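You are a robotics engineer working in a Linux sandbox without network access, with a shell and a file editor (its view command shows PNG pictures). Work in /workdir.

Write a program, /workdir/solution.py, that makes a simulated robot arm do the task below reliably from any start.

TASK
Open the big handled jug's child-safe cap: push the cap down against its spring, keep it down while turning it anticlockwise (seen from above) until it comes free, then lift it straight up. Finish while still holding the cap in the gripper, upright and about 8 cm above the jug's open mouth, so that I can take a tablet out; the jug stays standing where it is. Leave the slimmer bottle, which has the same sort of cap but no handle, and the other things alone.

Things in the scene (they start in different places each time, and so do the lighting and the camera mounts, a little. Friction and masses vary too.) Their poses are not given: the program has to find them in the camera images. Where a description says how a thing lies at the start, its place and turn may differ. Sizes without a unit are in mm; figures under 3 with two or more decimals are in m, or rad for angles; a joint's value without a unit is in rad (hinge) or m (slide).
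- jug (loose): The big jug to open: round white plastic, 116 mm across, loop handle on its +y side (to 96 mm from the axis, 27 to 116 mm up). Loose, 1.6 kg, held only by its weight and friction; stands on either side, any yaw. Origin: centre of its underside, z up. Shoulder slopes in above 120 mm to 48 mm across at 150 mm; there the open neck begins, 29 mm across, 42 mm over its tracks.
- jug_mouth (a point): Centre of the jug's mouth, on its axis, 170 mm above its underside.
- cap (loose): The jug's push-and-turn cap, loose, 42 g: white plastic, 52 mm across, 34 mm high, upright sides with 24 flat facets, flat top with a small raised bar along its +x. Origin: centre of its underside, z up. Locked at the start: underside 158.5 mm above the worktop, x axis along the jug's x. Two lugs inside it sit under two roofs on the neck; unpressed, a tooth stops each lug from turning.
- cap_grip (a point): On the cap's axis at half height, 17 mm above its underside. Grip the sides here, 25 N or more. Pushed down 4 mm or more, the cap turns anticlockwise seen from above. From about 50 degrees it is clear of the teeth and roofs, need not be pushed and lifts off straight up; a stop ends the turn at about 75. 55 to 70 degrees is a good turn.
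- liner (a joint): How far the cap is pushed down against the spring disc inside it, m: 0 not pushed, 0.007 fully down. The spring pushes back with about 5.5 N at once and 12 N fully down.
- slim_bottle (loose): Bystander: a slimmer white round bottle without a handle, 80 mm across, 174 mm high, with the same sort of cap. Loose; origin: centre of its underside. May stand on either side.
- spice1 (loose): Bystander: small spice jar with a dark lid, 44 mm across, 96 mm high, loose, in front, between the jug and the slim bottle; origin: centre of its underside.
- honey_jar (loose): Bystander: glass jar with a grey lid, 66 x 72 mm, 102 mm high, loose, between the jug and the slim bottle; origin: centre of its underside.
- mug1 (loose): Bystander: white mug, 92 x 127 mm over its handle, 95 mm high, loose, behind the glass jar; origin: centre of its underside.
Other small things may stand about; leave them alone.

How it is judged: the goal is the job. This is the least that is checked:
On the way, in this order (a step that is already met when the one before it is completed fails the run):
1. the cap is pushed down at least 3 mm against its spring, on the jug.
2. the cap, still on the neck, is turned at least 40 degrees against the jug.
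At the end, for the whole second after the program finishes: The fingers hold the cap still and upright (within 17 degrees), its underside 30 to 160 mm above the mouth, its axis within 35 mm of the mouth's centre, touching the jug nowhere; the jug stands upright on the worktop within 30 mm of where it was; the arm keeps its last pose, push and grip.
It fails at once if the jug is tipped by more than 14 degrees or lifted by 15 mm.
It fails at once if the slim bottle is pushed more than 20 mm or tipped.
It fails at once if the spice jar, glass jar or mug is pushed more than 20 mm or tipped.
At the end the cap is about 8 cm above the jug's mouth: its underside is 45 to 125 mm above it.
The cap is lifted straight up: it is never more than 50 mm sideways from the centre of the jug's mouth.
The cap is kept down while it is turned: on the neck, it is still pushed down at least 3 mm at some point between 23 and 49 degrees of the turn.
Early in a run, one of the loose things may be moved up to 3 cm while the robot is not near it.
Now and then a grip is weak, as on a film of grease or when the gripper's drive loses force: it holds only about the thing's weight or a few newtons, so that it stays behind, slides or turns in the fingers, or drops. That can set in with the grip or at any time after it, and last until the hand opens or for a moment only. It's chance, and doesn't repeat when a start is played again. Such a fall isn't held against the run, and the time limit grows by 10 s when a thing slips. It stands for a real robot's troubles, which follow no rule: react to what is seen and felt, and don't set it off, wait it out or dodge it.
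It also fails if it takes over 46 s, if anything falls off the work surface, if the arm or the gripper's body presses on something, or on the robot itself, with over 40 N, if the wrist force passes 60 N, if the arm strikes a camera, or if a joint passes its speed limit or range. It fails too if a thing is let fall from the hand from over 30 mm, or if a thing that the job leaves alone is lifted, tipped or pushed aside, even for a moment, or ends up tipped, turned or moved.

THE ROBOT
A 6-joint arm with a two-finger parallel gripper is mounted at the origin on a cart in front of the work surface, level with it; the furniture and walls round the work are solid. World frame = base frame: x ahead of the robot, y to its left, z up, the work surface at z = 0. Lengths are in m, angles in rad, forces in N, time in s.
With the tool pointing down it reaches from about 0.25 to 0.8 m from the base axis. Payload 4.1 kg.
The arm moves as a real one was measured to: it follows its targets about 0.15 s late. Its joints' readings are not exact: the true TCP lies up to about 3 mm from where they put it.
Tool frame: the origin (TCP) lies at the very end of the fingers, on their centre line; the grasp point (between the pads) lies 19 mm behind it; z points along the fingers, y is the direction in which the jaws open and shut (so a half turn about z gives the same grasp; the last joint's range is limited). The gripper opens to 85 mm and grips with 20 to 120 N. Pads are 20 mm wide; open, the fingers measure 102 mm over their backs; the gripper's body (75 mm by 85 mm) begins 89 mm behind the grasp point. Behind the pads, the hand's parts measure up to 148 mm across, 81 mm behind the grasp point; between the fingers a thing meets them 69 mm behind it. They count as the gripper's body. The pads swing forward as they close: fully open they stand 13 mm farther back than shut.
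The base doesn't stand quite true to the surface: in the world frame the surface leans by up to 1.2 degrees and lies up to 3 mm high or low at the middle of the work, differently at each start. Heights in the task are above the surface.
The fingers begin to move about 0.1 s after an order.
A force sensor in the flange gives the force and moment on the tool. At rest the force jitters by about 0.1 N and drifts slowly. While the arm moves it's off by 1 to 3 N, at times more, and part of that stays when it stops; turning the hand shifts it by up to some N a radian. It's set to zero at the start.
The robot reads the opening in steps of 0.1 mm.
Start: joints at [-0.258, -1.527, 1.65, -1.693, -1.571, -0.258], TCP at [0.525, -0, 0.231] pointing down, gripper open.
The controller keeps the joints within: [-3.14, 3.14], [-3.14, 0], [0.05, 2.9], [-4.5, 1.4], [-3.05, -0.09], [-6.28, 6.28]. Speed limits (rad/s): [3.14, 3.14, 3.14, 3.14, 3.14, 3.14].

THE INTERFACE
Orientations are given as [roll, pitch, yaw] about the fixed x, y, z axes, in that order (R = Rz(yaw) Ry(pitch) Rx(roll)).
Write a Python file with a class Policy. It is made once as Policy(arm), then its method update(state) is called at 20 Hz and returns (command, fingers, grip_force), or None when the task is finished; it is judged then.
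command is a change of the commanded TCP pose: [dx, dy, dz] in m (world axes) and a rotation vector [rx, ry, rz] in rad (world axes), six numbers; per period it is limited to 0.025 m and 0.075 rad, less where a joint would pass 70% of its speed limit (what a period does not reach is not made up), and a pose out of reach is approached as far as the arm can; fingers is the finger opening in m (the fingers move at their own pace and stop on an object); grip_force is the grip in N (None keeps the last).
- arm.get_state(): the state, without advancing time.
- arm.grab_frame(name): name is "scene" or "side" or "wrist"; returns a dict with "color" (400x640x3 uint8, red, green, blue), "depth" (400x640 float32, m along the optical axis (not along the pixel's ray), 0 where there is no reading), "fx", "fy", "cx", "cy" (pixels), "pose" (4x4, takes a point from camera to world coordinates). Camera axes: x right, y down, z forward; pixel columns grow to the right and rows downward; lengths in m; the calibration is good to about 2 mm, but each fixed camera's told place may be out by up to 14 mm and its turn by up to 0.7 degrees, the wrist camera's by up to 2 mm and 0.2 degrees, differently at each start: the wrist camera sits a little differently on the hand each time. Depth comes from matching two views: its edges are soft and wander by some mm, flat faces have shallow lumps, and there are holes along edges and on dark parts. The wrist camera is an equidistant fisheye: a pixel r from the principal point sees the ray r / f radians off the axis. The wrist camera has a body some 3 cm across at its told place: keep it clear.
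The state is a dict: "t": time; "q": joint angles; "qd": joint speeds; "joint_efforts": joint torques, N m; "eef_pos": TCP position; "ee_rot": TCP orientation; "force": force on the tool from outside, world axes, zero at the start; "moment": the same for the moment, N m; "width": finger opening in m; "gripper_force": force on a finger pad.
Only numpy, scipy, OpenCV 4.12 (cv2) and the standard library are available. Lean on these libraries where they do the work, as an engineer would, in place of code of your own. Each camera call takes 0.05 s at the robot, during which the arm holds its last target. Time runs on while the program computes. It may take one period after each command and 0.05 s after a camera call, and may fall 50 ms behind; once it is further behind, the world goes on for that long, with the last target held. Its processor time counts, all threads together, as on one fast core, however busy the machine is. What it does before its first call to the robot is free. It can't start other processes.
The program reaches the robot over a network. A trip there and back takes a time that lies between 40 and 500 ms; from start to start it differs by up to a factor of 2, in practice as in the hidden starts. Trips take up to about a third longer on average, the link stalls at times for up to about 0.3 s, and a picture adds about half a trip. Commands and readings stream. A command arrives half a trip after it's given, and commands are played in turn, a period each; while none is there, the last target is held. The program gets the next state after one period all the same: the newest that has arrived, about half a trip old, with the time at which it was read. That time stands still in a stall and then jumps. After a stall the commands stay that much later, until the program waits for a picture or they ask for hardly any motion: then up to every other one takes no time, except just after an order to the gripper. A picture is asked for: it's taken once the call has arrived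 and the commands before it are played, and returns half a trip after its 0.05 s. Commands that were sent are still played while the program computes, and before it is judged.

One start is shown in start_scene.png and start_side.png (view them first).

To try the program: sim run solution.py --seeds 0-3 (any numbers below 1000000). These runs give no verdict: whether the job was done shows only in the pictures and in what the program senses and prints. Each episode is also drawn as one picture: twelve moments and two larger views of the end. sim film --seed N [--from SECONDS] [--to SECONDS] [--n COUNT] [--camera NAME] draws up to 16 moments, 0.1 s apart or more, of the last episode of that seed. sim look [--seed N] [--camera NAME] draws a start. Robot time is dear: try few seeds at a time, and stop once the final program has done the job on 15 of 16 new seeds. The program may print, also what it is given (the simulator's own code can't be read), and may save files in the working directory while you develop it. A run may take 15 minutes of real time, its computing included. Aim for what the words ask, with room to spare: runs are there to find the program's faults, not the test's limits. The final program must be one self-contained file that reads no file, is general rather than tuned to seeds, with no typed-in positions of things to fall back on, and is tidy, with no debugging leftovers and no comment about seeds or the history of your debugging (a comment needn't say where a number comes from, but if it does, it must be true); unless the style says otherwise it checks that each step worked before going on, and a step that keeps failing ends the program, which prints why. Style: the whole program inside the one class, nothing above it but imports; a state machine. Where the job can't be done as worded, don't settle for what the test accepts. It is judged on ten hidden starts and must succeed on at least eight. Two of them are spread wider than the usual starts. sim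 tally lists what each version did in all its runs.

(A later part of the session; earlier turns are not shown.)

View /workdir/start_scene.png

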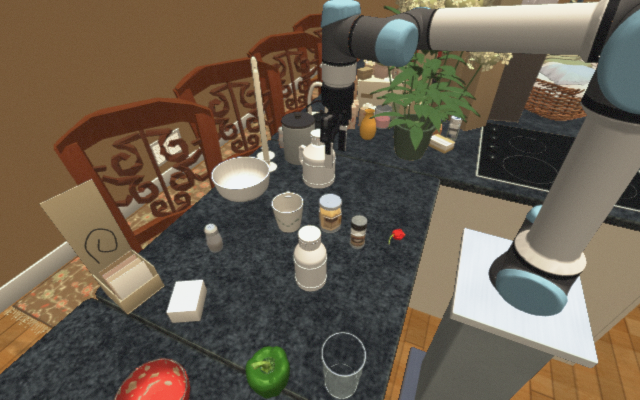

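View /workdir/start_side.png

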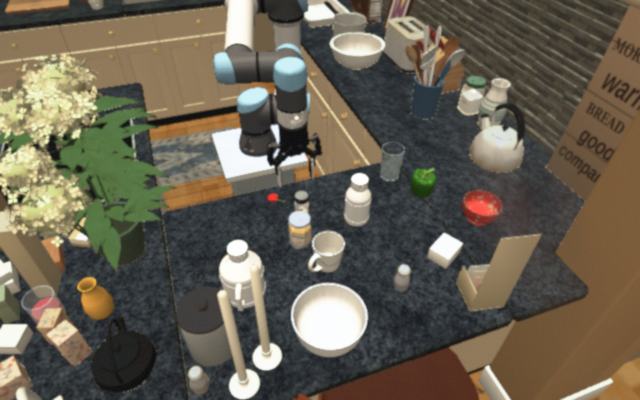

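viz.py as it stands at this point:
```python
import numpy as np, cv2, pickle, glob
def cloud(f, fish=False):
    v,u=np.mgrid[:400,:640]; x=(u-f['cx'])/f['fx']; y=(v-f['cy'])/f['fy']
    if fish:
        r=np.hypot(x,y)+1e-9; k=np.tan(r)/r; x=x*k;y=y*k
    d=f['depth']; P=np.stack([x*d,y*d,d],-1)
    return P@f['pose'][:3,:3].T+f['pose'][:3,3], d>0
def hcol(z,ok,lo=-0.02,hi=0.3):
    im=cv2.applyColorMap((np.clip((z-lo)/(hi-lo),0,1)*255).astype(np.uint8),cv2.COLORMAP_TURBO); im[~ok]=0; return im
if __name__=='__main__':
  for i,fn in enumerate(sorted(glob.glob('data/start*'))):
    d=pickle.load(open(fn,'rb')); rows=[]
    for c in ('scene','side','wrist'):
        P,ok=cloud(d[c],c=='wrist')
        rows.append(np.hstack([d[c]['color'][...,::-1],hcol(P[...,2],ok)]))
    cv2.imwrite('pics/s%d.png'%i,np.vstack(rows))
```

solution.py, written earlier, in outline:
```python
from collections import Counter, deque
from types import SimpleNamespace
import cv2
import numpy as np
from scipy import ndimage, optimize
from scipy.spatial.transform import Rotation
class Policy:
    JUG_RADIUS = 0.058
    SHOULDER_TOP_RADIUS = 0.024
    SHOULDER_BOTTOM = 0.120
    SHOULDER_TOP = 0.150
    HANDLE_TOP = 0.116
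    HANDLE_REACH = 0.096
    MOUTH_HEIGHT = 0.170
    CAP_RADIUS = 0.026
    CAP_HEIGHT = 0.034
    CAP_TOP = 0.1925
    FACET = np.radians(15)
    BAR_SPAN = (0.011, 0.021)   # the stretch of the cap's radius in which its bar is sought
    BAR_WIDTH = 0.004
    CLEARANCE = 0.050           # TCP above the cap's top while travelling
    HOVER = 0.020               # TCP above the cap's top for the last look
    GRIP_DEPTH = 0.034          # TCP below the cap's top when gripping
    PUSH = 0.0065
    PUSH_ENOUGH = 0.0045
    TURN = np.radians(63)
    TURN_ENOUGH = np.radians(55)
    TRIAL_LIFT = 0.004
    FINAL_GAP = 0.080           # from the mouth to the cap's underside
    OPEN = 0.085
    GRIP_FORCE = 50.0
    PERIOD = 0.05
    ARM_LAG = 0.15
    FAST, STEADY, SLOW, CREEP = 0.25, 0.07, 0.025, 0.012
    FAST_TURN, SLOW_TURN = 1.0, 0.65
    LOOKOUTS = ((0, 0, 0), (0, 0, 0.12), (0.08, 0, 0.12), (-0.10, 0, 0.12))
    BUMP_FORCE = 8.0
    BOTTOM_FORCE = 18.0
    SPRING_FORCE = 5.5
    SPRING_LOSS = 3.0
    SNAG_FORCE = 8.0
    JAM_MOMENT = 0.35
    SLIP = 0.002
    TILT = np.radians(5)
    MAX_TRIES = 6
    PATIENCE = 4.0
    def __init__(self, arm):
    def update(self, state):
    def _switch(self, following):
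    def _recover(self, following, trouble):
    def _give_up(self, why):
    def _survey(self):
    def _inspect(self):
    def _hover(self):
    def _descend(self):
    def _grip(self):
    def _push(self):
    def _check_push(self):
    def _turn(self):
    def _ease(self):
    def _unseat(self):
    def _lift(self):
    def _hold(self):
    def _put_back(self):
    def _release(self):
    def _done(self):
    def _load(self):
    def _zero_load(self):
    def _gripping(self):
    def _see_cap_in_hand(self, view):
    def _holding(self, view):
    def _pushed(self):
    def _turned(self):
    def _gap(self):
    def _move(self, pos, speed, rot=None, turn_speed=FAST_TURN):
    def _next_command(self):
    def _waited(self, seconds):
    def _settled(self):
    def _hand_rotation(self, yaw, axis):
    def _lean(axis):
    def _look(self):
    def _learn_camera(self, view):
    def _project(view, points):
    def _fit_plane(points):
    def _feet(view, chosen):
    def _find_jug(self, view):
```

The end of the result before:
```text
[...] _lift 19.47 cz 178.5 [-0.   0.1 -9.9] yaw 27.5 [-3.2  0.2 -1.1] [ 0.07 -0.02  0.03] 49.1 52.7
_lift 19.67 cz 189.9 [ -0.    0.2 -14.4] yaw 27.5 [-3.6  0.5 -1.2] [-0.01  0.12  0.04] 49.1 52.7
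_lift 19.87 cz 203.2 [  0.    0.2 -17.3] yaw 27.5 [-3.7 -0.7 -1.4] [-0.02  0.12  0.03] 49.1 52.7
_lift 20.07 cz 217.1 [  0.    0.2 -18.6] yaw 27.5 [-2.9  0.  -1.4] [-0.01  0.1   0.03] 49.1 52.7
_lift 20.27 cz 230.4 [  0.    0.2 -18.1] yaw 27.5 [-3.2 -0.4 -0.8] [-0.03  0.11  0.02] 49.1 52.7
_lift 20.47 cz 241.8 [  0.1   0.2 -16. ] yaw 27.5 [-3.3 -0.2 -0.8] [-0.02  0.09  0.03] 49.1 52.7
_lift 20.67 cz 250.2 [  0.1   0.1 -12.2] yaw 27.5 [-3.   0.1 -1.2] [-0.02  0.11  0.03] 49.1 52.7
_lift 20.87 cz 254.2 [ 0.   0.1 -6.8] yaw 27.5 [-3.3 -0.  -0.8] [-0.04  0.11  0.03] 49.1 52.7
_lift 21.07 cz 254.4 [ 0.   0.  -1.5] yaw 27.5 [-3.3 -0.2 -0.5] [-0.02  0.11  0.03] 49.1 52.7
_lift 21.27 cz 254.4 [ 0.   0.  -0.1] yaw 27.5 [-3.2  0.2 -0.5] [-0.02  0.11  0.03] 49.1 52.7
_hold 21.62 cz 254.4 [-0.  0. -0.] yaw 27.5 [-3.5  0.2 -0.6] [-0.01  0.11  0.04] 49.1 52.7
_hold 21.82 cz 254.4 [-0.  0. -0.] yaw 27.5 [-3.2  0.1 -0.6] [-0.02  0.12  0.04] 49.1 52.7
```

```bash
cd /workdir; cat > off2.py <<'E'
import pickle,sys,numpy as np,cv2
from solution import Policy
np.set_printoptions(suppress=True,precision=1,linewidth=200)
class Arm:
    def get_state(s): return s.st
    def grab_frame(s,n): return s.f
a=Arm()
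for fn in sys.argv[1:]:
    fr,log=pickle.load(open(fn,'rb')); a.st=log[0][2]; p=Policy(a); print(fn)
    for k,f in fr:
        a.f=f; v=p._look()
        if p.jug is None or k in('_survey','_inspect'):
            tall = (v.height > .16) & (v.height < .2225)
            _, labels, stats, _ = cv2.connectedComponentsWithStats(tall.astype(np.uint8))
            print('   scores',[round(float(p._fit_jug(v, np.median(p._feet(v, labels == l), axis=0))[0]),2) for l in 1 + np.flatnonzero(stats[1:,4] > 200)])
            p.jug=p._find_jug(v)
        sc,j=p._fit_jug(v,p.jug); p.jug=j; y=p._find_jug_yaw(v)
        c=p._find_cap(v,j+v.up*p.CAP_TOP if k!='_hold' else v.hand[:3]@[0,0,-.034,1])
        L=(v.points-v.hand[:3,3])@v.hand[:3,:3]; m=(L[...,2]<-.04)&(L[...,2]>-.05)&(abs(L[...,0])<.008)&(abs(L[...,1])<.06)&(abs(L[...,1])>.02); yy=L[m][:,1]
        print(' ',k,'%.2f'%sc,j*1e3,'jyaw',y and round(np.degrees(y)%360,1),'cyaw %.0f'%np.degrees(c.yaw),'in hand',((c.top-v.hand[:3,3])@v.hand[:3,:3])*1e3,'finger mid %.1f'%(500*(np.median(yy[yy>0])+np.median(yy[yy<0]))))
E
OMP_NUM_THREADS=1 python3 off2.py data/run_565493.pkl data/run_610889.pkl data/run_337947.pkl
python3 - <<'E'
from viz import *
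from scipy.spatial import cKDTree
np.set_printoptions(suppress=True,precision=2,linewidth=200)
Q=[]
for fn in sorted(glob.glob('data/start*')):
    d=pickle.load(open(fn,'rb'))
    for c in ('scene','side','wrist'):
        P,ok=cloud(d[c],c=='wrist'); P=P[ok]; P=P[(P[:,1]<-.29)&(P[:,1]>-.7)&(P[:,2]>.2)&(P[:,0]>0.1)&(P[:,0]<.8)]
        P=P[cKDTree(P).query(P,8)[0][:,-1]<.012]; Q.append(P)
Q=np.vstack(Q); print('x',np.arange(.2,.7,.05))
for z in np.arange(.2,.8,.05): print('%.2f'%z,np.array([Q[(abs(Q[:,2]-z-.025)<.025)&(abs(Q[:,0]-x)<.025),1].max(initial=-.99) for x in np.arange(.2,.7,.05)]))
E
```

```text
data/run_565493.pkl
   scores [0.0, 0.0, 0.73, 0.0, 0.0, 0.0]
x [0.2  0.25 0.3  0.35 0.4  0.45 0.5  0.55 0.6  0.65]
0.20 [-0.48 -0.44 -0.42 -0.39 -0.34 -0.37 -0.37 -0.47 -0.52 -0.99]
0.25 [-0.52 -0.47 -0.43 -0.4  -0.38 -0.36 -0.38 -0.64 -0.99 -0.99]
0.30 [-0.5  -0.99 -0.44 -0.46 -0.4  -0.36 -0.37 -0.51 -0.53 -0.54]
0.35 [-0.46 -0.46 -0.36 -0.35 -0.38 -0.42 -0.4  -0.42 -0.43 -0.53]
0.40 [-0.46 -0.48 -0.99 -0.41 -0.36 -0.36 -0.39 -0.4  -0.43 -0.57]
0.45 [-0.99 -0.6  -0.6  -0.37 -0.34 -0.36 -0.41 -0.45 -0.99 -0.99]
0.50 [-0.99 -0.47 -0.43 -0.42 -0.39 -0.44 -0.44 -0.48 -0.99 -0.99]
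0.55 [-0.99 -0.48 -0.46 -0.45 -0.46 -0.47 -0.47 -0.99 -0.99 -0.99]
0.60 [-0.99 -0.99 -0.99 -0.99 -0.99 -0.99 -0.99 -0.99 -0.99 -0.99]
0.65 [-0.99 -0.99 -0.99 -0.99 -0.99 -0.99 -0.99 -0.99 -0.99 -0.99]
0.70 [-0.99 -0.99 -0.99 -0.99 -0.99 -0.99 -0.99 -0.99 -0.99 -0.99]
0.75 [-0.99 -0.99 -0.99 -0.99 -0.99 -0.99 -0.99 -0.99 -0.99 -0.99]
0.80 [-0.99 -0.99 -0.99 -0.99 -0.99 -0.99 -0.99 -0.99 -0.99 -0.99]
Traceback (most recent call last):
  File "/workdir/off2.py", line 20, in <module>
    print(' ',k,'%.2f'%sc,j*1e3,'jyaw',y and round(np.degrees(y)%360,1),'cyaw %.0f'%np.degrees(c.yaw),'in hand',((c.top-v.hand[:3,3])@v.hand[:3,:3])*1e3,'finger mid %.1f'%(500*(np.median(yy[yy>0])+np.median(yy[yy<0]))))
                                                                                               ^^^^^
AttributeError: 'NoneType' object has no attribute 'yaw'
```

```bash
cd /workdir; sed -i "s/^        L=(v.points/        if c is None: continue\n        L=(v.points/" off2.py; OMP_NUM_THREADS=1 python3 off2.py data/run_565493.pkl data/run_610889.pkl data/run_337947.pkl data/run_206600.pkl
```

```text
data/run_565493.pkl
   scores [0.0, 0.0, 0.73, 0.0, 0.0, 0.0]
   scores [0.97, 0.0]
  _inspect 0.97 [488.6  78.    2.9] jyaw 258.0 cyaw 257 in hand [81.1 -4.  49.5] finger mid 1.8
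  _hover 0.73 [488.5  77.4   2.9] jyaw 257.1 cyaw 255 in hand [ 0.3  0.1 20.1] finger mid 1.6
   scores [0.96, 0.0, 0.0]
  _inspect 0.96 [488.7  78.1   2.9] jyaw 257.7 cyaw 257 in hand [81.7 -0.5 49.6] finger mid 2.0
  _hover 0.73 [488.6  77.6   2.9] jyaw 257.2 cyaw 255 in hand [ 0.1  0.1 20.1] finger mid 1.7
  _grip 0.65 [487.8  77.    2.9] jyaw 257.4 cyaw 254 in hand [  0.4   1.8 -32.7] finger mid 1.0
  _check_push 0.65 [487.8  77.1   2.9] jyaw 257.4 cyaw 255 in hand [  0.    1.6 -32.8] finger mid 1.0
  _ease 0.66 [489.5  75.3   2.9] jyaw 258.7 cyaw 317 in hand [  0.2   1.8 -32.7] finger mid 1.5
  _unseat 0.66 [489.6  75.3   2.9] jyaw 258.5 cyaw 315 in hand [  0.8   1.7 -32.7] finger mid 1.0
  _hold 0.74 [488.8  74.9   2.9] jyaw 258.6 cyaw 315 in hand [  0.8   1.7 -32.7] finger mid 1.6
  _hold 0.74 [489.   75.    2.9] jyaw 258.6 cyaw 316 in hand [  0.7   1.8 -32.7] finger mid 1.0
data/run_610889.pkl
   scores [0.0, 0.69, 0.0, 0.0, 0.0, 0.0, 0.0]
  _survey 0.69 [ 527.2 -229.9   -5. ] jyaw 244.2 cyaw 242 in hand [ -1.  229.7  42.7] finger mid 1.3
   scores [0.0, 0.97, 0.0, 0.0, 0.0]
  _inspect 0.97 [ 525.4 -227.8   -5.9] jyaw 241.8 cyaw 242 in hand [79.5 -2.9 49.7] finger mid 1.1
  _hover 0.73 [ 525.1 -227.5   -5.9] jyaw 241.5 cyaw 241 in hand [ 0.   0.  19.6] finger mid 1.4
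  _grip 0.66 [ 525.5 -227.7   -5.9] jyaw 241.4 cyaw 239 in hand [  0.5   1.4 -33.5] finger mid 1.0
  _check_push 0.66 [ 525.6 -227.6   -5.9] jyaw 241.3 cyaw 239 in hand [  0.4   1.4 -33.5] finger mid -1.8
  _ease 0.66 [ 526.2 -228.8   -5.9] jyaw 242.9 cyaw 302 in hand [  0.3   1.3 -33.6] finger mid 1.2
  _unseat 0.66 [ 526.1 -228.9   -5.9] jyaw 243.1 cyaw 301 in hand [  0.6   1.3 -33.5] finger mid 1.0
  _hold 0.74 [ 525.9 -229.    -5.9] jyaw 242.8 cyaw 301 in hand [  0.5   1.  -33.5] finger mid 0.8
  _hold 0.74 [ 526.  -229.2   -5.9] jyaw 242.8 cyaw 301 in hand [  0.6   1.  -33.5] finger mid 1.3
data/run_337947.pkl
   scores [0.0, 0.7, 0.0, 0.0, 0.0, 0.0]
  _survey 0.70 [ 622.  -220.5    2. ] jyaw 26.9 cyaw 24 in hand [100.  218.5  37.5] finger mid -0.3
   scores [0.0, 0.96, 0.0, 0.0, 0.0, 0.0]
  _inspect 0.96 [ 621.1 -220.4    1.7] jyaw 27.8 cyaw 27 in hand [80.9 -1.2 51.2] finger mid 0.0
  _hover 0.77 [ 620.9 -220.8    1.7] jyaw 26.5 cyaw 29 in hand [ 1.3  0.1 19.9] finger mid -0.1
  _grip 0.61 [ 621.3 -220.9    1.7] jyaw None cyaw 29 in hand [  0.2  -0.2 -32.9] finger mid -3.4
  _check_push 0.61 [ 621.3 -220.9    1.7] jyaw None cyaw 30 in hand [  0.2  -0.2 -32.9] finger mid -0.3
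  _ease 0.61 [ 621.1 -221.9    1.7] jyaw 26.4 cyaw 92 in hand [  0.3  -0.3 -32.9] finger mid -0.2
  _unseat 0.61 [ 621.1 -221.8    1.7] jyaw 26.4 cyaw 92 in hand [  0.4  -0.2 -32.9] finger mid -0.2
  _hold 0.69 [ 620.8 -222.1    1.7] jyaw 26.9 cyaw 93 in hand [  0.5   0.  -32.9] finger mid -0.2
  _hold 0.69 [ 621.  -222.1    1.7] jyaw 27.3 cyaw 91 in hand [  0.2  -0.2 -32.9] finger mid -0.3
data/run_206600.pkl
   scores [0.0, 0.77, 0.0, 0.0, 0.0, 0.0]
  _survey 0.77 [594.9 102.2   0.2] jyaw 132.8 cyaw 131 in hand [  69.4 -100.6   38.6] finger mid 1.6
   scores [0.0, 0.96, 0.0]
  _inspect 0.96 [595.  104.3   1. ] jyaw 131.8 cyaw 132 in hand [80.9 -3.9 49.4] finger mid 1.9
  _hover 0.78 [595.  103.8   1. ] jyaw 133.0 cyaw 132 in hand [ 0.6  0.5 20.1] finger mid 1.5
  _grip 0.62 [595.2 104.    1. ] jyaw 133.4 cyaw 132 in hand [ -0.1   1.5 -33.1] finger mid 0.5
  _check_push 0.66 [595. 104.   1.] jyaw 133.5 cyaw 132 in hand [  0.    1.5 -33.2] finger mid 0.3
  _ease 0.62 [596.9 102.1   1. ] jyaw None cyaw 195 in hand [  0.5   1.5 -33.1] finger mid 0.7
  _unseat 0.61 [597.1 102.1   1. ] jyaw None cyaw 195 in hand [  0.2   1.4 -33.1] finger mid 0.9
  _hold 0.73 [597.1 101.4   1. ] jyaw None cyaw 196 in hand [  0.3   1.2 -33.1] finger mid 1.4
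  _hold 0.69 [597.1 101.2   1. ] jyaw None cyaw 194 in hand [  0.1   1.5 -33.1] finger mid 1.8
```

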